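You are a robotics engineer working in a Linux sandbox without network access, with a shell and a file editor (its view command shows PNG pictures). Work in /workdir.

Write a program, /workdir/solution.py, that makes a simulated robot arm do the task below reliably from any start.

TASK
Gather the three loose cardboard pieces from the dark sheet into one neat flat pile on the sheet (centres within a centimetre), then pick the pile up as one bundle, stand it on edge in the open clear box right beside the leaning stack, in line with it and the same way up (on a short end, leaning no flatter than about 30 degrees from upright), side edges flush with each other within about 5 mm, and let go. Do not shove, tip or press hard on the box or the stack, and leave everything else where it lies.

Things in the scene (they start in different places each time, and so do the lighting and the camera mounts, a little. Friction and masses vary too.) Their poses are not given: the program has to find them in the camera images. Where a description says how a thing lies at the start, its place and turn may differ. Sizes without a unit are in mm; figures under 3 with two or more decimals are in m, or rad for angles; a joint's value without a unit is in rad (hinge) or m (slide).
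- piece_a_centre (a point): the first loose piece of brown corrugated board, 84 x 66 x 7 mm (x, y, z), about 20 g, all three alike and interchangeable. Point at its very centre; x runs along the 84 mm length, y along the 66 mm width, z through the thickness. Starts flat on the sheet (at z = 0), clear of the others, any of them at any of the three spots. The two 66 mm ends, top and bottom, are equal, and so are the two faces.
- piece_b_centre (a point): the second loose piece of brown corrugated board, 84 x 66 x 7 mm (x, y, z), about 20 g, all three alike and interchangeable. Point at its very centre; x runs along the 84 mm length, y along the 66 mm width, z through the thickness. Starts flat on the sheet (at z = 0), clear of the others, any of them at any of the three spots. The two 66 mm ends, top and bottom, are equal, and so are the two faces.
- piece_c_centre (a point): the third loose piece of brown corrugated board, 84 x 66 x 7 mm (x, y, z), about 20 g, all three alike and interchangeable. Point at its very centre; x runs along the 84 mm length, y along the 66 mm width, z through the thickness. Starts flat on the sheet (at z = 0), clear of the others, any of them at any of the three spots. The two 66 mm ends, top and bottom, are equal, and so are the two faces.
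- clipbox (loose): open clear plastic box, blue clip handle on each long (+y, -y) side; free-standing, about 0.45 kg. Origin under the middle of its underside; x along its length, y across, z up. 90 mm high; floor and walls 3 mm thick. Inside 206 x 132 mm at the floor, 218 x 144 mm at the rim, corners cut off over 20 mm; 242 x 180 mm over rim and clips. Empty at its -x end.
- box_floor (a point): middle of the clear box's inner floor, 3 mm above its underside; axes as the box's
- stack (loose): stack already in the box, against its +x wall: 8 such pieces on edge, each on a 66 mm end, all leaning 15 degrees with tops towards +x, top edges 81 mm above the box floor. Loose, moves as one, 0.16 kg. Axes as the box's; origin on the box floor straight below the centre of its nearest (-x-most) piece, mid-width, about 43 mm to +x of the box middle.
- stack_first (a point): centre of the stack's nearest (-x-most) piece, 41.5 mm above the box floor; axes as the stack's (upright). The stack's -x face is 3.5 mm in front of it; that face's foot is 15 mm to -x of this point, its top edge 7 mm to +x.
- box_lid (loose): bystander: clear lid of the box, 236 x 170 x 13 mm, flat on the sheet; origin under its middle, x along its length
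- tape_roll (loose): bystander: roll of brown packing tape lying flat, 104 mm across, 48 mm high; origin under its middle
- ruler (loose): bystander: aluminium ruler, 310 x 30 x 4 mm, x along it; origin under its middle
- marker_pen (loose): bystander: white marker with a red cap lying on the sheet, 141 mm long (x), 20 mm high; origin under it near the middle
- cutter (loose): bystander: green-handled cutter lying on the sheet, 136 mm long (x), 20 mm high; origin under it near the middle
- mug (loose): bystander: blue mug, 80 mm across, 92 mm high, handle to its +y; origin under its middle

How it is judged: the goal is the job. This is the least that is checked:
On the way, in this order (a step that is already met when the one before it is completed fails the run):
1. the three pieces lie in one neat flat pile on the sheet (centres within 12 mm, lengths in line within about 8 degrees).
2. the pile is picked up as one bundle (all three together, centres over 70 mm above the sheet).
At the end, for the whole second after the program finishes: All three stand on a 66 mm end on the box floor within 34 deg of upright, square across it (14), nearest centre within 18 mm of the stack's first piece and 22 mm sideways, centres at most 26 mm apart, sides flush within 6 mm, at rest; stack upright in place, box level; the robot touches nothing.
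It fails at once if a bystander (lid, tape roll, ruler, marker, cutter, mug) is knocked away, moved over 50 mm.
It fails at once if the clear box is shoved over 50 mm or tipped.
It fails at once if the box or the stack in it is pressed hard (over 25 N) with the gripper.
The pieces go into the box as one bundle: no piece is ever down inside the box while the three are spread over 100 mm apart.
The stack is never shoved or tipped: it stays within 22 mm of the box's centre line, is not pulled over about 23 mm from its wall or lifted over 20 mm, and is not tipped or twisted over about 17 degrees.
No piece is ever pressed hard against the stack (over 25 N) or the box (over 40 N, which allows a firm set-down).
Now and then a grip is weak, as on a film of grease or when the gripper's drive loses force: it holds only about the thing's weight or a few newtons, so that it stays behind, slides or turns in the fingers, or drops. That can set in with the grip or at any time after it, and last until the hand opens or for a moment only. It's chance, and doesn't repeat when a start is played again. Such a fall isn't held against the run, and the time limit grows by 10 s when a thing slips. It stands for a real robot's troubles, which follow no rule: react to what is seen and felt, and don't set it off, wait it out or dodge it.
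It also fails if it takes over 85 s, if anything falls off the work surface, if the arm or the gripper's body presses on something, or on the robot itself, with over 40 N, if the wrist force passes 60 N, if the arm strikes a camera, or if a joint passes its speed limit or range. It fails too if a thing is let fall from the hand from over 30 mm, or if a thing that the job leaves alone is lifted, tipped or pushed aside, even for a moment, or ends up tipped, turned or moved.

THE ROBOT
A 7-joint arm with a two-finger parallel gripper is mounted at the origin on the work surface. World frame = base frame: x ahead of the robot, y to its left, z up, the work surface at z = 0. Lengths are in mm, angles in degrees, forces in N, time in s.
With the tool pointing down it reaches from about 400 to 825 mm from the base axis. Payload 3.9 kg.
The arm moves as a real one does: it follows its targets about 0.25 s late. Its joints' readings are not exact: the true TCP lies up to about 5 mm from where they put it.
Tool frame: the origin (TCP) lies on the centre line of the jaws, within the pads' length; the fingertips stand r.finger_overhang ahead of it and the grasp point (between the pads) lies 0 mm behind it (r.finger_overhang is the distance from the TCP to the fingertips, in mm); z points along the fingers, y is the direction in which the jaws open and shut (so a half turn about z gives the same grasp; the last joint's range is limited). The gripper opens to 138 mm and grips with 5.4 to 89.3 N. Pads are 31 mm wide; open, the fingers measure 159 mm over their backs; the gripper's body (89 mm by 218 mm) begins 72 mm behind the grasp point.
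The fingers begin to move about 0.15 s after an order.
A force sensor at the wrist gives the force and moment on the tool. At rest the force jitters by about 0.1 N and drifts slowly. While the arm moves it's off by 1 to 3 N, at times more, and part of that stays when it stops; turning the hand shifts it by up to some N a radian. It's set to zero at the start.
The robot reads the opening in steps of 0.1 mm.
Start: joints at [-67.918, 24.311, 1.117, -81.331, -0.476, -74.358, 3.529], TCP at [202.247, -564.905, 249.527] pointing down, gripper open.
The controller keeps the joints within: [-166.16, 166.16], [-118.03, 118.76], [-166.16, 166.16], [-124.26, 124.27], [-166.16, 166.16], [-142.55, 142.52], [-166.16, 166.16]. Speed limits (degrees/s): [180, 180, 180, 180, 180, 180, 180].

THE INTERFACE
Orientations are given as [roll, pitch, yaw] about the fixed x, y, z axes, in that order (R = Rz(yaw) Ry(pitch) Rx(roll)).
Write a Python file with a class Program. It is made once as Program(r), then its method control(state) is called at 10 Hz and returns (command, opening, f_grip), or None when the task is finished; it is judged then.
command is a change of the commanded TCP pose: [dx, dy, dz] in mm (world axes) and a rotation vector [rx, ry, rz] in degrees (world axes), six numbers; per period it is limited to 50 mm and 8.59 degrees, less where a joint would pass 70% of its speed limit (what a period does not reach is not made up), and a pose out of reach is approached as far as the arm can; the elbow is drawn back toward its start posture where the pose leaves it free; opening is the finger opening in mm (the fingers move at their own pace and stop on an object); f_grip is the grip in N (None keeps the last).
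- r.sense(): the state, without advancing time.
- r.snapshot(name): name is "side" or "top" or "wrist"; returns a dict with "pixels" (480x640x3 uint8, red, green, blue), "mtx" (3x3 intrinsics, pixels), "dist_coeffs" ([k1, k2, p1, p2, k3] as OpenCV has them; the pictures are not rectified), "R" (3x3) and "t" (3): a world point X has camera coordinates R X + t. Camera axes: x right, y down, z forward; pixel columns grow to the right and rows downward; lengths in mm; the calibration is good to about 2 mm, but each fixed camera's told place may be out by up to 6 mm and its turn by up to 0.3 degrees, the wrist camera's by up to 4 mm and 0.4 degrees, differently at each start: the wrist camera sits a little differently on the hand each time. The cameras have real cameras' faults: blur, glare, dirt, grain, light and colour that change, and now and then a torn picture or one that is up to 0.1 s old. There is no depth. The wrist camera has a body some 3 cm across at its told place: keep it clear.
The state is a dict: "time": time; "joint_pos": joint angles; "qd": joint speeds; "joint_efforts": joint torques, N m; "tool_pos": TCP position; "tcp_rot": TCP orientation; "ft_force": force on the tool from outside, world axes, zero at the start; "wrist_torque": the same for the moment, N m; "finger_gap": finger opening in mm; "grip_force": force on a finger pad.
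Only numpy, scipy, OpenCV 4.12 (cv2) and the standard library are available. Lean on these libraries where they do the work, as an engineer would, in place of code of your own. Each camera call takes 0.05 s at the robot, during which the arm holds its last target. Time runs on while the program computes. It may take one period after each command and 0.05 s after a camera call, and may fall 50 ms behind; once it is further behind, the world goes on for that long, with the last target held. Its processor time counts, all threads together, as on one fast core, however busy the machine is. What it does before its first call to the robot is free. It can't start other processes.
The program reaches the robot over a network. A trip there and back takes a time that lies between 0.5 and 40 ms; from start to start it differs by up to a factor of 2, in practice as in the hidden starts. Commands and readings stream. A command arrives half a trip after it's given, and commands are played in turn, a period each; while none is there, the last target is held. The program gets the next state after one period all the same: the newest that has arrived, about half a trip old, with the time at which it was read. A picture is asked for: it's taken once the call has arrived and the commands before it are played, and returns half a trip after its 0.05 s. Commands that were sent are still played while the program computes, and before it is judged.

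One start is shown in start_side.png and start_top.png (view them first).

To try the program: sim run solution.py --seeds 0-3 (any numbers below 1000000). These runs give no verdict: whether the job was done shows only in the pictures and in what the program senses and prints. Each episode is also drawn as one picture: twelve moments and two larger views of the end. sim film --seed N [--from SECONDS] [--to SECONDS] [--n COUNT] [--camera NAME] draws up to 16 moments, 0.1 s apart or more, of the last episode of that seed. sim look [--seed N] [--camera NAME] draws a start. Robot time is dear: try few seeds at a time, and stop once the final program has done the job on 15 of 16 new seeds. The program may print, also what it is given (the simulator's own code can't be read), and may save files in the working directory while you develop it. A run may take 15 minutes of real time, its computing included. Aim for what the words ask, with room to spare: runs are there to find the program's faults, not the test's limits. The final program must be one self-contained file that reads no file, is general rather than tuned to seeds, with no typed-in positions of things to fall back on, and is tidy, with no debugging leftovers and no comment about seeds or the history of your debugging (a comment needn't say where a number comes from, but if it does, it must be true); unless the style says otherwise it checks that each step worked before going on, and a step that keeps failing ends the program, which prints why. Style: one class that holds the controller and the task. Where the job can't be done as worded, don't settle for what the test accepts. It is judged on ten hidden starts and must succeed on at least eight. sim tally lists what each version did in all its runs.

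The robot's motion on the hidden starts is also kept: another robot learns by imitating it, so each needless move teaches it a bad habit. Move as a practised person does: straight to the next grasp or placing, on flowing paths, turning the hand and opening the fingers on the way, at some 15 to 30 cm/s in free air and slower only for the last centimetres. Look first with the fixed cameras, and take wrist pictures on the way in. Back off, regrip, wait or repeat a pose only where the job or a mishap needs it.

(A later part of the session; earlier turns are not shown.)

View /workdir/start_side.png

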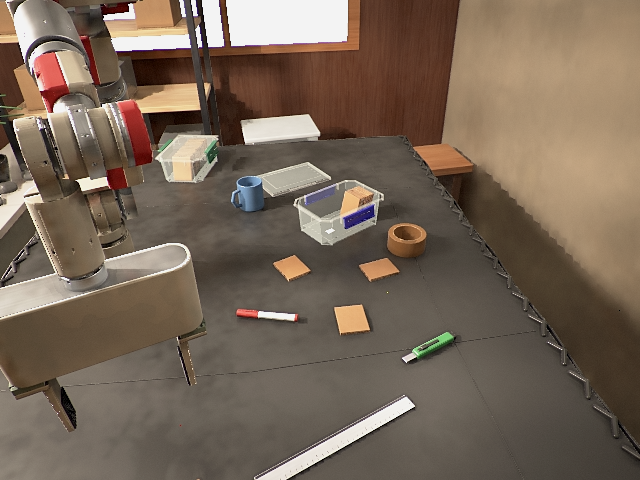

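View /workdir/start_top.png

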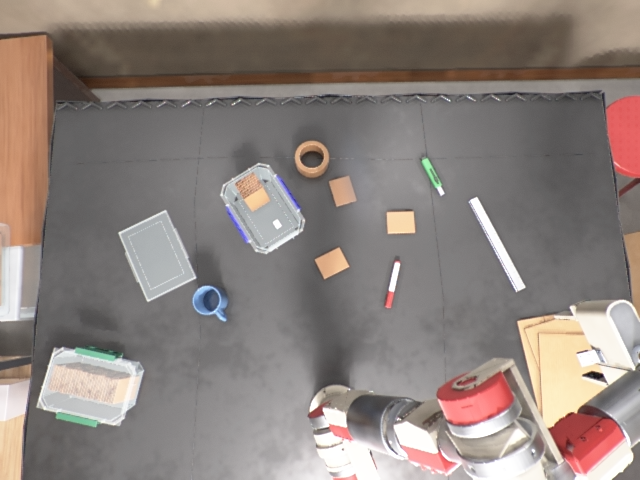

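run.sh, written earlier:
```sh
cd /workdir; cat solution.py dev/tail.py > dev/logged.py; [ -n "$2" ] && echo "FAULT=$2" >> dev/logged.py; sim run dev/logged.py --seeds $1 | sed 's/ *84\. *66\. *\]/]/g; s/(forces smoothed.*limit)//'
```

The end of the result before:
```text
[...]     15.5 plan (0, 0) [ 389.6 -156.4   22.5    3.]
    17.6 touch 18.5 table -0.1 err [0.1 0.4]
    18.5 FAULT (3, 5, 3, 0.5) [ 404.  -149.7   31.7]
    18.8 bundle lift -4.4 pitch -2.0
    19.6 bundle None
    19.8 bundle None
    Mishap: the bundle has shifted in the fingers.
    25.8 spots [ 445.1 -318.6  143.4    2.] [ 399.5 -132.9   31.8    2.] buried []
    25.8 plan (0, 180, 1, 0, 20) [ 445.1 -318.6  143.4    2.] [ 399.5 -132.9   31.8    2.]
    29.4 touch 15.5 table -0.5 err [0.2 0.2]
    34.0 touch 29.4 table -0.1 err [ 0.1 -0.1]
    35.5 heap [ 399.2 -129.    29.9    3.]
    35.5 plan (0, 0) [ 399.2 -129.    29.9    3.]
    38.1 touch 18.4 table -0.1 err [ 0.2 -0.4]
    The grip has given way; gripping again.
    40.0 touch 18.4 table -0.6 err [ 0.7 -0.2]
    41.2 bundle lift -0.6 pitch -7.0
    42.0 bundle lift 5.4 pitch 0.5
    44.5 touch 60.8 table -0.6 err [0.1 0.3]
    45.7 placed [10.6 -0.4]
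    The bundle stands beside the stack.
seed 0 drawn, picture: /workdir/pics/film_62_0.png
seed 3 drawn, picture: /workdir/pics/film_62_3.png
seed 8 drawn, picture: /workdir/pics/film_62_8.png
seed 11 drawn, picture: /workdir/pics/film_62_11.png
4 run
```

```bash
cd /workdir && wc solution.py && sed -n 1,520p solution.py
```

```bash
cd /workdir && sed -n 521,1100p solution.py
```

```bash
cd /workdir && cat dev/tail.py dev/run.sh dev/tr.py dev/show.py dev/grip.py; sim tally
```

```text
 1156  6909 60140 solution.py
"""Pile up three cardboard pieces and stand them, as one bundle, beside the stack in the box.

The pieces are piled with the hand upright.  The pile is then gripped by its long edges with the
hand tilted back over one end, so that tilting the hand forward stands it on the other end while
the gripper's body stays above the rim of the box.

A hand pose is (x, y, z, yaw, tilt); a positive tilt leans the hand towards its camera.
A spot is (x, y, yaw, count, length, width): a piece, a pile or a heap lying on the sheet.
A grip is the frame of what is held, given in the tool frame.  Units: mm, degrees, N, s.

A step that goes wrong raises InterruptedError; the program then looks at the sheet afresh and
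carries on from what it finds.  RuntimeError ends the program.
"""
import functools
import itertools

import cv2
import numpy as np
from scipy import ndimage
from scipy.spatial.transform import Rotation

# The things
LENGTH, WIDTH, THICK = 84.0, 66.0, 7.0
LEAN = 15.0
FLOOR, RIM = 3.0, 90.0
STACK_AHEAD = 43.0                      # stack origin ahead of the box's middle
STACK_FOOT = -14.7                      # where the plane of the stack's face meets the floor
STACK = np.array([(x, y, z) for x, z in ((-14.3, 1.8), (7.5, 83), (65, 81.2), (43.2, 0))
                  for y in (-WIDTH / 2, WIDTH / 2)])
BOX_RIM = np.array([(i * x, j * y, RIM) for x, y in ((119, 59), (96, 82))
                    for i in (-1, 1) for j in (-1, 1)], float)
CLIPS = np.array([[(x, y, RIM - 8) for x in range(-55, 56, 10)] for y in (-88, 88)], float)
LOW_THINGS = 20.0                       # height of the marker and the cutter

# The robot
PERIOD = 0.1
START_TARGET = np.array([202.247, -564.905, 249.527, -70.3, 0.0])
PAD_HALF, FINGER, WIDEST = 15.5, 10.5, 138.0
BODY = np.array([(-45, -109, -170), (45, 109, -72)])
SHOULDER, UPPER_ARM, FOREARM, ELBOW_OFFSET = 234.0, 502.0, 406.0, 65.0
HAND_LENGTH, HAND_OFFSET = 332.0, 41.4  # from the wrist joint to the TCP: along, and aside
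WRIST_REACH = (440.0, 870.0)            # usable distance from shoulder to wrist joint

# The way of working
SPEED, TURN_SPEED, CREEP = 290.0, 72.0, 10.0
FIRM, LOOSE = 60.0, 6.0                 # grips: for carrying, for letting the load pivot
CONTACT, KNOCK = 2.5, 7.0               # force that means contact when creeping, when moving
PLAYS = (13.0, 10.0, 7.0)               # room between an open finger and the piece
HOVER = 60.0                            # height of the fingertips while carrying
PEEK = 15.0                             # a load stays this far back, to leave its target in view
BUNDLE_TILTS = (48, 58)                 # least and greatest tilt of the grip on the pile
BUNDLE_SHIFT = 14.0                     # distance of that grip from the pile's middle
FOOT_GAP = 3.0                          # between bundle and stack when it is set down
NO_ROOM = 170.0                         # penalty beyond which a grasp is not tried
TRIES = 6

# The map of the sheet made from the top camera
MAP_ORIGIN, MAP_SIZE, MAP_STEP = np.array([160.0, -560.0]), (390, 580), 2.0


class Program:
    def __init__(self, r):
        self.r = r
        self.state = None
        self.goal = START_TARGET.copy()     # where the glides under way will end
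        self.sent = START_TARGET.copy()
        self.glides = []                    # [change of pose, periods gone, periods in all]
        self.opening, self.force = WIDEST, FIRM
        self.load = None                    # corners of what is held, in the tool frame
        self.load_width = WIDTH
        self.source = None                  # the spot that the load came from
        self.table = None                   # height at which the arm's readings put the sheet
        self.bias = np.zeros(2)             # wrist camera's positions less the top camera's
        self.aside = 0.0                    # tool y at which the wrist camera sees the jaws' middle
        self.disturbed = False              # a mishap has left counts and piles uncertain
        self.camera_mount = None            # the wrist camera's frame in the tool frame
        self.stack = None                   # the stack's frame
        self.bare_sheet = None              # board map of the start without the pieces
        self.contrast = None                # value of a piece in the board map
        self.buried = []                    # indices of spots that lie under others
        self.tall = []                      # fences around the box, the tape roll and the mug
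        self.obstacles = None               # points on all that must not be touched
        self.bundle_tilt, self.lean = BUNDLE_TILTS[0], LEAN
        self.task = self.run()

    # ---------------------------------------------------------------- controller

    def control(self, state):
        self.state = state
        try:
            next(self.task)
        except StopIteration:
            return None
        except RuntimeError as why:
            print(f"Giving up: {why}")
            return None
        for glide in self.glides:
            glide[1] += 1
        self.glides = [g for g in self.glides if g[1] < g[2]]
        pose = self.goal - sum(d * (1 - self.ease(i / n)) for d, i, n in self.glides)
        turn = Rotation.from_matrix(self.hand(pose)[:3, :3] @ self.hand(self.sent)[:3, :3].T)
        command = np.r_[pose[:3] - self.sent[:3], turn.as_rotvec(degrees=True)]
        self.sent = pose
        return command, self.opening, self.force

    @staticmethod
    def ease(share):
        return (1 - np.cos(np.pi * np.clip(share, 0, 1))) / 2

    @staticmethod
    def periods(change, least=4):
        """Periods that a glide takes within the speed limits."""
        time = max(np.linalg.norm(change[:3]) / SPEED, np.hypot(*change[3:]) / TURN_SPEED)
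        return max(least, int(np.ceil(np.pi / 2 * time / PERIOD)))

    def glide(self, change, periods=None, delay=0):
        """Add a smooth change of pose to those under way; returns the periods until it ends."""
        change = np.asarray(change, float)
        periods = periods or self.periods(change)
        self.glides.append([change, -delay, periods])
        self.goal = self.goal + change
        return delay + periods

    def glide_to(self, pose, least=4, delay=0):
        return self.glide(pose - self.goal, self.periods(pose - self.goal, least), delay)

    def halt(self):
        self.goal, self.glides = self.sent.copy(), []

    @staticmethod
    def above(pose, height):
        return pose + [0, 0, height, 0, 0]

    def behind(self, pose, distance):
        """The pose drawn back level, away from the camera's side of the hand."""
        return pose - np.r_[distance * self.frame(yaw=pose[3])[:2, 0], 0, 0, 0]

    def wait(self, periods):
        """Let time pass; raises InterruptedError if the load has left the fingers."""
        for _ in range(periods):
            yield
            if self.load is not None and abs(self.state["finger_gap"] - self.load_width) > 6:
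                self.load = None
                raise InterruptedError("the load has left the fingers")

    def finish_glides(self, but=0):
        yield from self.wait(max((n - i for _, i, n in self.glides), default=0) - but)

    def start_travel(self, pose):
        """Set off for a pose in free air, rising first as far as the things around demand."""
        for extra, delay in itertools.product((0, 40, 90), (2, 4, 6, 9)):
            rise = np.array([0, 0, max(0, pose[2] + extra - self.goal[2]), 0, 0])
            across = pose - self.goal - rise
            sink = np.array([0, 0, across[2] if extra else 0, 0, 0])
            across -= sink
            span = self.periods(across, least=7)
            legs = [(rise, self.periods(rise), 0), (across, span, delay if rise[2] > 10 else 0)]
            legs.append((sink, self.periods(sink), legs[1][2] + span - 4))
            path = [self.goal + sum(d * self.ease((i - wait) / n) for d, n, wait in legs)
                    for i in range(0, legs[1][2] + span + 1)]
            room = [self.clearance(p, self.opening, self.obstacles, self.load) for p in path]
            if min(room) >= min(15, room[0] - 2, room[-1] - 2):
                break
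        return max(self.glide(*leg) for leg in legs if leg[0].any())

    def touch_down(self, lowest):
        """Finish the glides, then creep down until something is felt.

        The arm strays sideways as it slows, so it creeps only while it is on its line.
        Returns the height of contact, or None if there is none above the lowest height."""
        forces, strays = [], [0.0]
        for tick in range(70):
            position = self.state["tool_pos"]
            forces.append(self.state["ft_force"][2])
            strays.append(np.hypot(*(position - self.goal[:3])[:2]))
            moving = any(n - i > 1 for _, i, n in self.glides)
            felt = forces[-1] - np.median(forces[-8:]) > (KNOCK if moving else CONTACT)
            if felt or (self.load is None and self.state["grip_force"] > 1.2 and tick > 1):
                self.halt()
                self.glide([0, 0, position[2] + 1 - self.goal[2], 0, 0], 1)
                return position[2]
            if position[2] < lowest:
                break
            if not moving and (max(strays[-2:]) < 2.5 or tick > 25):
                self.glide([0, 0, -CREEP * PERIOD, 0, 0], 1)
            yield from self.wait(1)
        return None

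    def close(self):
        """Close the fingers on whatever is between them; returns the gap."""
        self.opening = WIDTH - 16
        gap = np.inf
        for tick in range(15):
            yield
            before, gap = gap, self.state["finger_gap"]
            if tick >= 4 and before - gap < 0.3:
                break
        self.load_width = gap
        return gap

    def let_go(self, play):
        self.load, self.opening = None, min(WIDEST, self.load_width + 2 * play)
        self.source, self.force = None, FIRM
        for _ in range(12):
            yield
            if self.state["finger_gap"] > (self.load_width + self.opening) / 2 - 1:
                return
        raise RuntimeError("the fingers do not open")

    # ---------------------------------------------------------------- geometry

    @staticmethod
    def frame(x=0.0, y=0.0, z=0.0, yaw=0.0, pitch=0.0, roll=0.0):
        m = np.eye(4)
        m[:3, :3] = Rotation.from_euler("xyz", [roll, pitch, yaw], degrees=True).as_matrix()
        m[:3, 3] = x, y, z
        return m

    def hand(self, pose):
        return self.frame(*pose, roll=180)

    def sensed_hand(self):
        return self.frame(*self.state["tool_pos"], *self.state["tcp_rot"][::-1])

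    @staticmethod
    def apply(frame, points):
        return np.asarray(points) @ frame[:3, :3].T + frame[:3, 3]

    @staticmethod
    def slab(count, length=LENGTH, width=WIDTH):
        """Corners of a pile about the middle of its underside."""
        return np.array(list(itertools.product(
            (-length / 2, length / 2), (-width / 2, width / 2), (0, count * THICK))))

    @staticmethod
    def wrap(angle, about=0.0, turn=360.0):
        return (angle - about + turn / 2) % turn - turn / 2 + about

    @staticmethod
    def bearing(point):
        return np.degrees(np.arctan2(point[1], point[0]))

    def tip_drop(self, tilt):
        """How far the lowest corner of a finger lies below the TCP."""
        tilt = np.radians(tilt)
        return self.r.finger_overhang * np.cos(tilt) + PAD_HALF * abs(np.sin(tilt))

    def grasp_pose(self, spot, turn, tilt=0.0, shift=0.0):
        """The pose with the fingertips on the sheet astride a spot, turned against its length."""
        yaw = self.wrap(spot[2] + turn, self.bearing(spot))
        x, y, _ = self.apply(self.frame(*spot[:2], 0, yaw), [shift, 0, 0])
        return np.array([x, y, (self.table or 0) + self.tip_drop(tilt), yaw, tilt])

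    def clearance(self, pose, opening, points, load=None):
        """Least distance from the points to the fingers, body, wrist, camera and load."""
        jaw = opening / 2 + FINGER
        parts = [((-PAD_HALF, -jaw, -72), (PAD_HALF, jaw, self.r.finger_overhang)),
                 BODY,
                 ((-55, -55, -400), (55, 55, -170)),
                 (self.camera_mount[:3, 3] - 20, self.camera_mount[:3, 3] + 20)]
        if load is not None:
            parts.append((load.min(0), load.max(0)))
        low, high = np.array(parts, float).transpose(1, 0, 2)[:, :, None]
        near = points[np.abs(points[:, :2] - pose[:2]).max(1) < 330]
        local = self.apply(np.linalg.inv(self.hand(pose)), near)
        outside = np.maximum(np.maximum(low - local, local - high), 0)
        return np.sqrt(np.einsum("ijk,ijk->ij", outside, outside).min(initial=1e6))

    def play(self, pose, width, points=None):
        """The widest play beside a thing that keeps the open fingers clear of its neighbours."""
        points = self.obstacles if points is None else points
        room = [self.clearance(pose, width + 2 * play, points) for play in PLAYS]
        return next(p for p, r in zip(PLAYS, room) if r >= min(10, room[-1] - 1))

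    def strain(self, pose):
        """How far a pose lies beyond the comfortable range of the arm."""
        hand = self.hand(pose)
        wrist = behind = self.apply(hand, [0, 0, -HAND_LENGTH]) - [0, 0, SHOULDER]
        for _ in range(4):                  # the wrist joint's axis depends on the forearm's slope
            reach = np.linalg.norm(wrist)
            left = np.array([-wrist[1], wrist[0], 0]) / np.hypot(*wrist[:2])
            bend = np.arccos(np.clip(
                (reach ** 2 + FOREARM ** 2 - UPPER_ARM ** 2) / (2 * reach * FOREARM), -1, 1))
            axis = np.cross(Rotation.from_rotvec(bend * left).apply(wrist), hand[:3, 2])
            wrist = behind + HAND_OFFSET * np.sign(axis @ left) * axis / np.linalg.norm(axis)
        twist = abs(pose[3] - self.bearing(pose))
        return (max(0, WRIST_REACH[0] - reach, reach - WRIST_REACH[1])
                + max(0, twist - (100 if pose[4] > 30 else 150)))

    @staticmethod
    def fence(outline, height):
        """Points along a closed outline, at several heights up to the given one."""
        corners = cv2.convexHull(np.float32(outline[:, :2]))[:, 0]
        ring = np.vstack([np.linspace(a, b, 2 + int(np.linalg.norm(b - a) / 10))[1:]
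                          for a, b in zip(corners, np.roll(corners, -1, 0))])
        return np.vstack([np.c_[ring, np.full(len(ring), z)] for z in np.arange(height, 0, -30)])

    # ---------------------------------------------------------------- vision

    @staticmethod
    def project(picture, points):
        pixels, _ = cv2.projectPoints(
            np.asarray(points, float).reshape(-1, 3) @ picture["R"].T + picture["t"],
            np.zeros(3), np.zeros(3), picture["mtx"], np.asarray(picture["dist_coeffs"], float))
        return pixels.reshape(np.shape(points)[:-1] + (2,))

    @staticmethod
    def sample(image, pixels):
        return cv2.remap(image, np.float32(pixels), None, cv2.INTER_LINEAR,
                         borderMode=cv2.BORDER_REPLICATE)

    def take(self, camera, frames=1):
        """A picture with its maps of brightness, brownness and blueness added."""
        shots = [self.r.snapshot(camera) for _ in range(frames)]
        picture = dict(shots[-1])
        pixels = picture["pixels"]
        if frames == 3:
            a, b = shots[0]["pixels"], shots[1]["pixels"]
            pixels = np.maximum(np.minimum(a, b), np.minimum(np.maximum(a, b), pixels))
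        red, green, blue = cv2.split(
            cv2.GaussianBlur(np.float32(pixels), (0, 0), 1.5 if camera == "wrist" else 0.7))
        picture["bright"] = np.maximum(np.maximum(red, green), blue) / 255
        picture["brown"] = (red - blue) / (red + blue + 60)
        picture["blue"] = (blue - green) / (green + blue + 60)
        picture["teal"] = (np.minimum(green, blue) - red) / (red + blue + 60)
        picture["board"] = picture["brown"] + 0.15 * picture["bright"]
        if camera == "wrist":
            picture["hand"] = self.camera_frame(picture) @ np.linalg.inv(self.camera_mount)
        return picture

    @staticmethod
    def camera_frame(picture):
        return np.linalg.inv(np.vstack([np.c_[picture["R"], picture["t"]], [0, 0, 0, 1]]))

    def sheet_map(self, picture, layer, z):
        """A layer of a picture resampled onto the level plane at height z."""
        plane = np.array([[MAP_STEP, 0, MAP_ORIGIN[0]], [0, MAP_STEP, MAP_ORIGIN[1]], [0, 0, z]])
        to_camera = picture["R"] @ plane + np.outer(picture["t"], [0, 0, 1])
        maps = cv2.initUndistortRectifyMap(
            picture["mtx"], np.asarray(picture["dist_coeffs"], float), np.linalg.inv(to_camera),
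            np.eye(3), MAP_SIZE, cv2.CV_32FC1)
        return cv2.remap(picture[layer], *maps, cv2.INTER_LINEAR, borderMode=cv2.BORDER_REPLICATE)

    @staticmethod
    def blank(sheet, points, margin):
        """Clear the part of a sheet map that the points enclose, and a margin around it."""
        hull = cv2.convexHull(np.int32(np.rint((points[:, :2] - MAP_ORIGIN) / MAP_STEP)))
        cv2.fillConvexPoly(sheet, hull, 0)
        cv2.polylines(sheet, [hull], True, 0, 1 + int(2 * margin / MAP_STEP))

    def hidden_by_hand(self, picture, other=None):
        """Mask of the wrist picture's pixels covered by the gripper and by another solid."""
        inner = self.state["finger_gap"] / 2
        solids = [list(itertools.product((-PAD_HALF, PAD_HALF),
                                         (side * inner, side * (inner + FINGER + 2)),
                                         (-72, self.r.finger_overhang))) for side in (-1, 1)]
        mask = np.zeros(picture["brown"].shape, np.uint8)
        mask[-40:] = 1                      # the gripper's body may reach into the picture
        for solid in solids + ([] if other is None else [other]):
            rays = self.apply(np.linalg.inv(self.camera_mount), solid)
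            if (rays[:, 2] > np.abs(rays[:, :2]).max(1) / 2).all():
                corners = np.int32(self.project(picture, self.apply(picture["hand"], solid)))
                cv2.fillConvexPoly(mask, cv2.convexHull(corners), 1)
        return cv2.dilate(mask, np.ones((21, 21), np.uint8))

    def fit(self, picture, layer, shape, spans, hidden=None):
        """Fit the outline of a convex solid to the falling edges of a layer.

        shape(*parameters) gives the solid's corners; the parameters are searched within +-spans.
        Glare and blur swell an outline, so an even swelling is fitted along with them.
        Returns the parameters, and the share of the visible outline that lies on an edge."""
        spans = np.r_[spans, 3.0 if "hand" in picture else 0.5]
        counts = [9 if len(spans) < 5 else 5] * (len(spans) - 1) + [3]
        steps = np.stack(np.meshgrid(*[np.linspace(-1, 1, n) for n in counts]), -1)
        steps = steps.reshape(-1, len(spans))
        best = np.zeros(len(spans))
        height, width = picture[layer].shape
        for zoom in (1, 0.5, 0.25, 0.1):
            nudged = np.vstack([best, best + np.diag(spans) / 10])
            corners = self.project(picture, np.array([shape(*x[:-1]) for x in nudged]))
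            hull = cv2.convexHull(np.float32(corners[0]), returnPoints=False)[:, 0]
            pitch = cv2.arcLength(np.float32(corners[0, hull]), True) / 110
            points, normals = [], []
            for a, b in zip(hull, np.roll(hull, -1)):
                dx, dy = corners[0, b] - corners[0, a]
                n = int(np.hypot(dx, dy) / pitch)
                points.extend(np.linspace(corners[:, a], corners[:, b], n + 2)[1:-1])
                normals.extend([np.array([dy, -dx]) / max(np.hypot(dx, dy), 1e-6)] * n)
            normals = np.array(normals)[:, None]
            points = np.array(points) + normals * nudged[:, -1:]
            unit = np.clip(pitch / 4, 0.4, 1.5)
            shifts = 10 * zoom / unit * ((points[:, 1:] - points[:, :1]) * normals).sum(2)
            blur = max(2.0, np.abs(shifts).max() / (counts[0] - 2))
            reach = int(np.abs(shifts).sum(1).max() + 3 * blur)
            rays = points[:, :1] + normals * unit * np.arange(-reach, reach + 1)[:, None]
            seen = ((rays > 3) & (rays < [width - 4, height - 4])).all(2)
            if hidden is not None:
                seen &= self.sample(hidden, rays) == 0
            slope = -np.gradient(self.sample(picture[layer], rays), axis=1)
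            fall = 2.5 * blur * ndimage.gaussian_filter1d(slope * seen, blur, axis=1)
            at = np.rint(steps @ shifts.T).astype(int) + reach
            rows = np.arange(len(rays))
            trials = best + steps * spans * zoom
            score = (fall / np.sqrt(np.abs(fall) + 0.02))[rows, at].mean(1)
            k = np.argmax(score - 0.002 * ((trials / spans) ** 2).sum(1))
            best = trials[k]
        visible = seen[rows, at[k]]
        return best[:-1], (visible & (fall[rows, at[k]] > 0.012)).sum() / max(visible.sum(), 25)

    def fit_spot(self, picture, spot, spans, hidden=None):
        def shape(dx, dy, dyaw):
            place = self.frame(*spot[:2], self.table or 0, spot[2]) @ self.frame(dx, dy, 0, dyaw)
            return self.apply(place, self.slab(*spot[3:]))

        (dx, dy, dyaw), quality = self.fit(picture, "board", shape, spans, hidden)
        x, y, _ = self.apply(self.frame(*spot[:2], 0, spot[2]), [dx, dy, 0])
        return np.array([x, y, spot[2] + dyaw, *spot[3:]]), quality

    def fit_stack(self, picture, stack, spans, hidden=None):
        change, quality = self.fit(
            picture, "brown",
            lambda dx, dy, dyaw: self.apply(stack @ self.frame(dx, dy, 0, dyaw), STACK),
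            spans, hidden)
        return stack @ self.frame(*change[:2], 0, change[2]), quality

    def board_map(self, picture):
        """Map of how much more each place looks like cardboard than its surroundings."""
        board = cv2.GaussianBlur(self.sheet_map(picture, "board", THICK), (0, 0), 1.2)
        smooth = cv2.GaussianBlur(board, (0, 0), 3)
        return board - cv2.morphologyEx(smooth, cv2.MORPH_OPEN, np.ones((85, 85), np.uint8))

    @staticmethod
    def blobs(board):
        """Patches of a board map of about the size of a piece or a heap, cut at several levels,
        as (x, y, yaw, length, width, share of that rectangle which is filled)."""
        blobs = []
        for level in (0.035, 0.05, 0.07, 0.095, 0.125, 0.16, 0.2):
            mask = cv2.morphologyEx(np.uint8(board > level), cv2.MORPH_OPEN,
                                    cv2.getStructuringElement(cv2.MORPH_ELLIPSE, (11, 11)))
            for outline in cv2.findContours(mask, cv2.RETR_EXTERNAL, cv2.CHAIN_APPROX_SIMPLE)[0]:
                area = cv2.contourArea(outline) * MAP_STEP ** 2
                if 0.7 < area / (LENGTH * WIDTH) < 3.3:
                    centre, sides, yaw = cv2.minAreaRect(outline)
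                    a, b = MAP_STEP * np.array(sides)
                    blobs.append((*(MAP_ORIGIN + MAP_STEP * np.array(centre)),
                                  yaw + 90 * (b > a), max(a, b), min(a, b), area / (a * b)))
        return blobs

    def find_stack(self, picture, blobs):
        """The stack is the brown patch that has a blue clip on either side of it."""
        eye = self.camera_frame(picture)[:3, 3]
        yaws = np.arange(-180, 180, 5)
        clips = np.array([self.apply(self.frame(yaw=yaw), CLIPS - [STACK_AHEAD + 25, 0, 0])
                          for yaw in yaws]).reshape(len(yaws), -1, 3)
        blue = cv2.dilate(picture["blue"], np.ones((5, 5), np.uint8))
        blue -= cv2.blur(blue, (41, 41))
        best = (0.0, None)
        for blob in {(round(b[0] / 20), round(b[1] / 20)): b for b in blobs}.values():
            middle = eye[:2] + (blob[:2] - eye[:2]) * (eye[2] - RIM / 2) / (eye[2] - THICK)
            found = self.sample(blue, self.project(picture, clips + [*middle, 0]))
            score = np.sqrt(found.clip(0)).reshape(len(yaws), 2, -1).mean(2).prod(1)
            if score.max() > best[0]:
                best = score.max(), self.frame(*middle, 0, yaws[score.argmax()])
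        if best[1] is None:
            return None
        box = best[1] @ self.frame(-STACK_AHEAD - 25)
        for spans in ((16, 16, 12), (5, 5, 4)):
            change, _ = self.fit(
                picture, "bright",
                lambda dx, dy, dyaw: self.apply(box @ self.frame(dx, dy, 0, dyaw), BOX_RIM), spans)
            box = box @ self.frame(*change[:2], 0, change[2])
        stack, quality = self.fit_stack(picture, box @ self.frame(STACK_AHEAD, 0, FLOOR), (8, 8, 1))
        return stack if quality > 0.6 else None

    def find_ring(self, picture, layer, radius, height):
        """Fence around the best match for a round rim."""
        size = int(radius / MAP_STEP) + 6
        rho = MAP_STEP * np.hypot(*np.mgrid[-size:size + 1, -size:size + 1])
        match = cv2.matchTemplate(self.sheet_map(picture, layer, height),
                                  np.float32(abs(rho - radius + 6) < 6), cv2.TM_CCOEFF)
        centre = MAP_ORIGIN + MAP_STEP * (np.array(cv2.minMaxLoc(match)[3]) + size)
        angles = np.linspace(0, 2 * np.pi, 16)
        return self.fence(centre + radius * np.c_[np.cos(angles), np.sin(angles)], height)

    def find_low_things(self, picture, taken):
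        """Points on the outlines of slim bright things, apart from those within given outlines."""
        bright = cv2.GaussianBlur(self.sheet_map(picture, "bright", LOW_THINGS / 2), (0, 0), 1.5)
        slim = cv2.morphologyEx(bright, cv2.MORPH_TOPHAT, np.ones((21, 21), np.uint8))
        mask = np.uint8(slim > np.median(slim) + 0.1)
        for outline in taken:
            self.blank(mask, outline, 6)
        mask = cv2.morphologyEx(mask, cv2.MORPH_OPEN, np.ones((4, 4), np.uint8))
        outlines = cv2.findContours(mask, cv2.RETR_EXTERNAL, cv2.CHAIN_APPROX_NONE)[0]
        cells = [o[::4, 0] for o in outlines if cv2.contourArea(o) > 50] + [np.zeros((0, 2))]
        points = MAP_ORIGIN + MAP_STEP * np.vstack(cells)
        return np.c_[points, np.full(len(points), LOW_THINGS)]

    def find_pieces(self, picture, blobs):
        """Spots of the blobs outside the box that have the outline of a piece."""
        def misfit(blob):
            return abs(blob[3] - LENGTH) + abs(blob[4] - WIDTH) + 50 * (1 - blob[5])

        spots = []
        for blob in sorted(blobs, key=misfit):
            if (misfit(blob) < 24 and not self.in_box(blob)
                    and all(np.hypot(*(s[:2] - blob[:2])) > 45 for s in spots)):
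                spot, quality = self.fit_spot(picture, (*blob[:3], 1, LENGTH, WIDTH), (5, 5, 8))
                if quality > 0.8:
                    spots.append(spot)
        return spots

    def outside(self, spot, points):
        """How far points lie outside a spot's outline; negative inside it."""
        local = self.apply(np.linalg.inv(self.frame(*spot[:2], 0, spot[2])), points)
        return (np.abs(local[:, :2]) - spot[4:] / 2).max(1)

    def arm_solids(self):
        """Convex solids that enclose the arm and the hand with its load."""
        swing, lift = self.state["joint_pos"][:2]
        elbow = self.apply(self.frame(0, 0, SHOULDER, swing, lift), [0, ELBOW_OFFSET, UPPER_ARM + 30])
```

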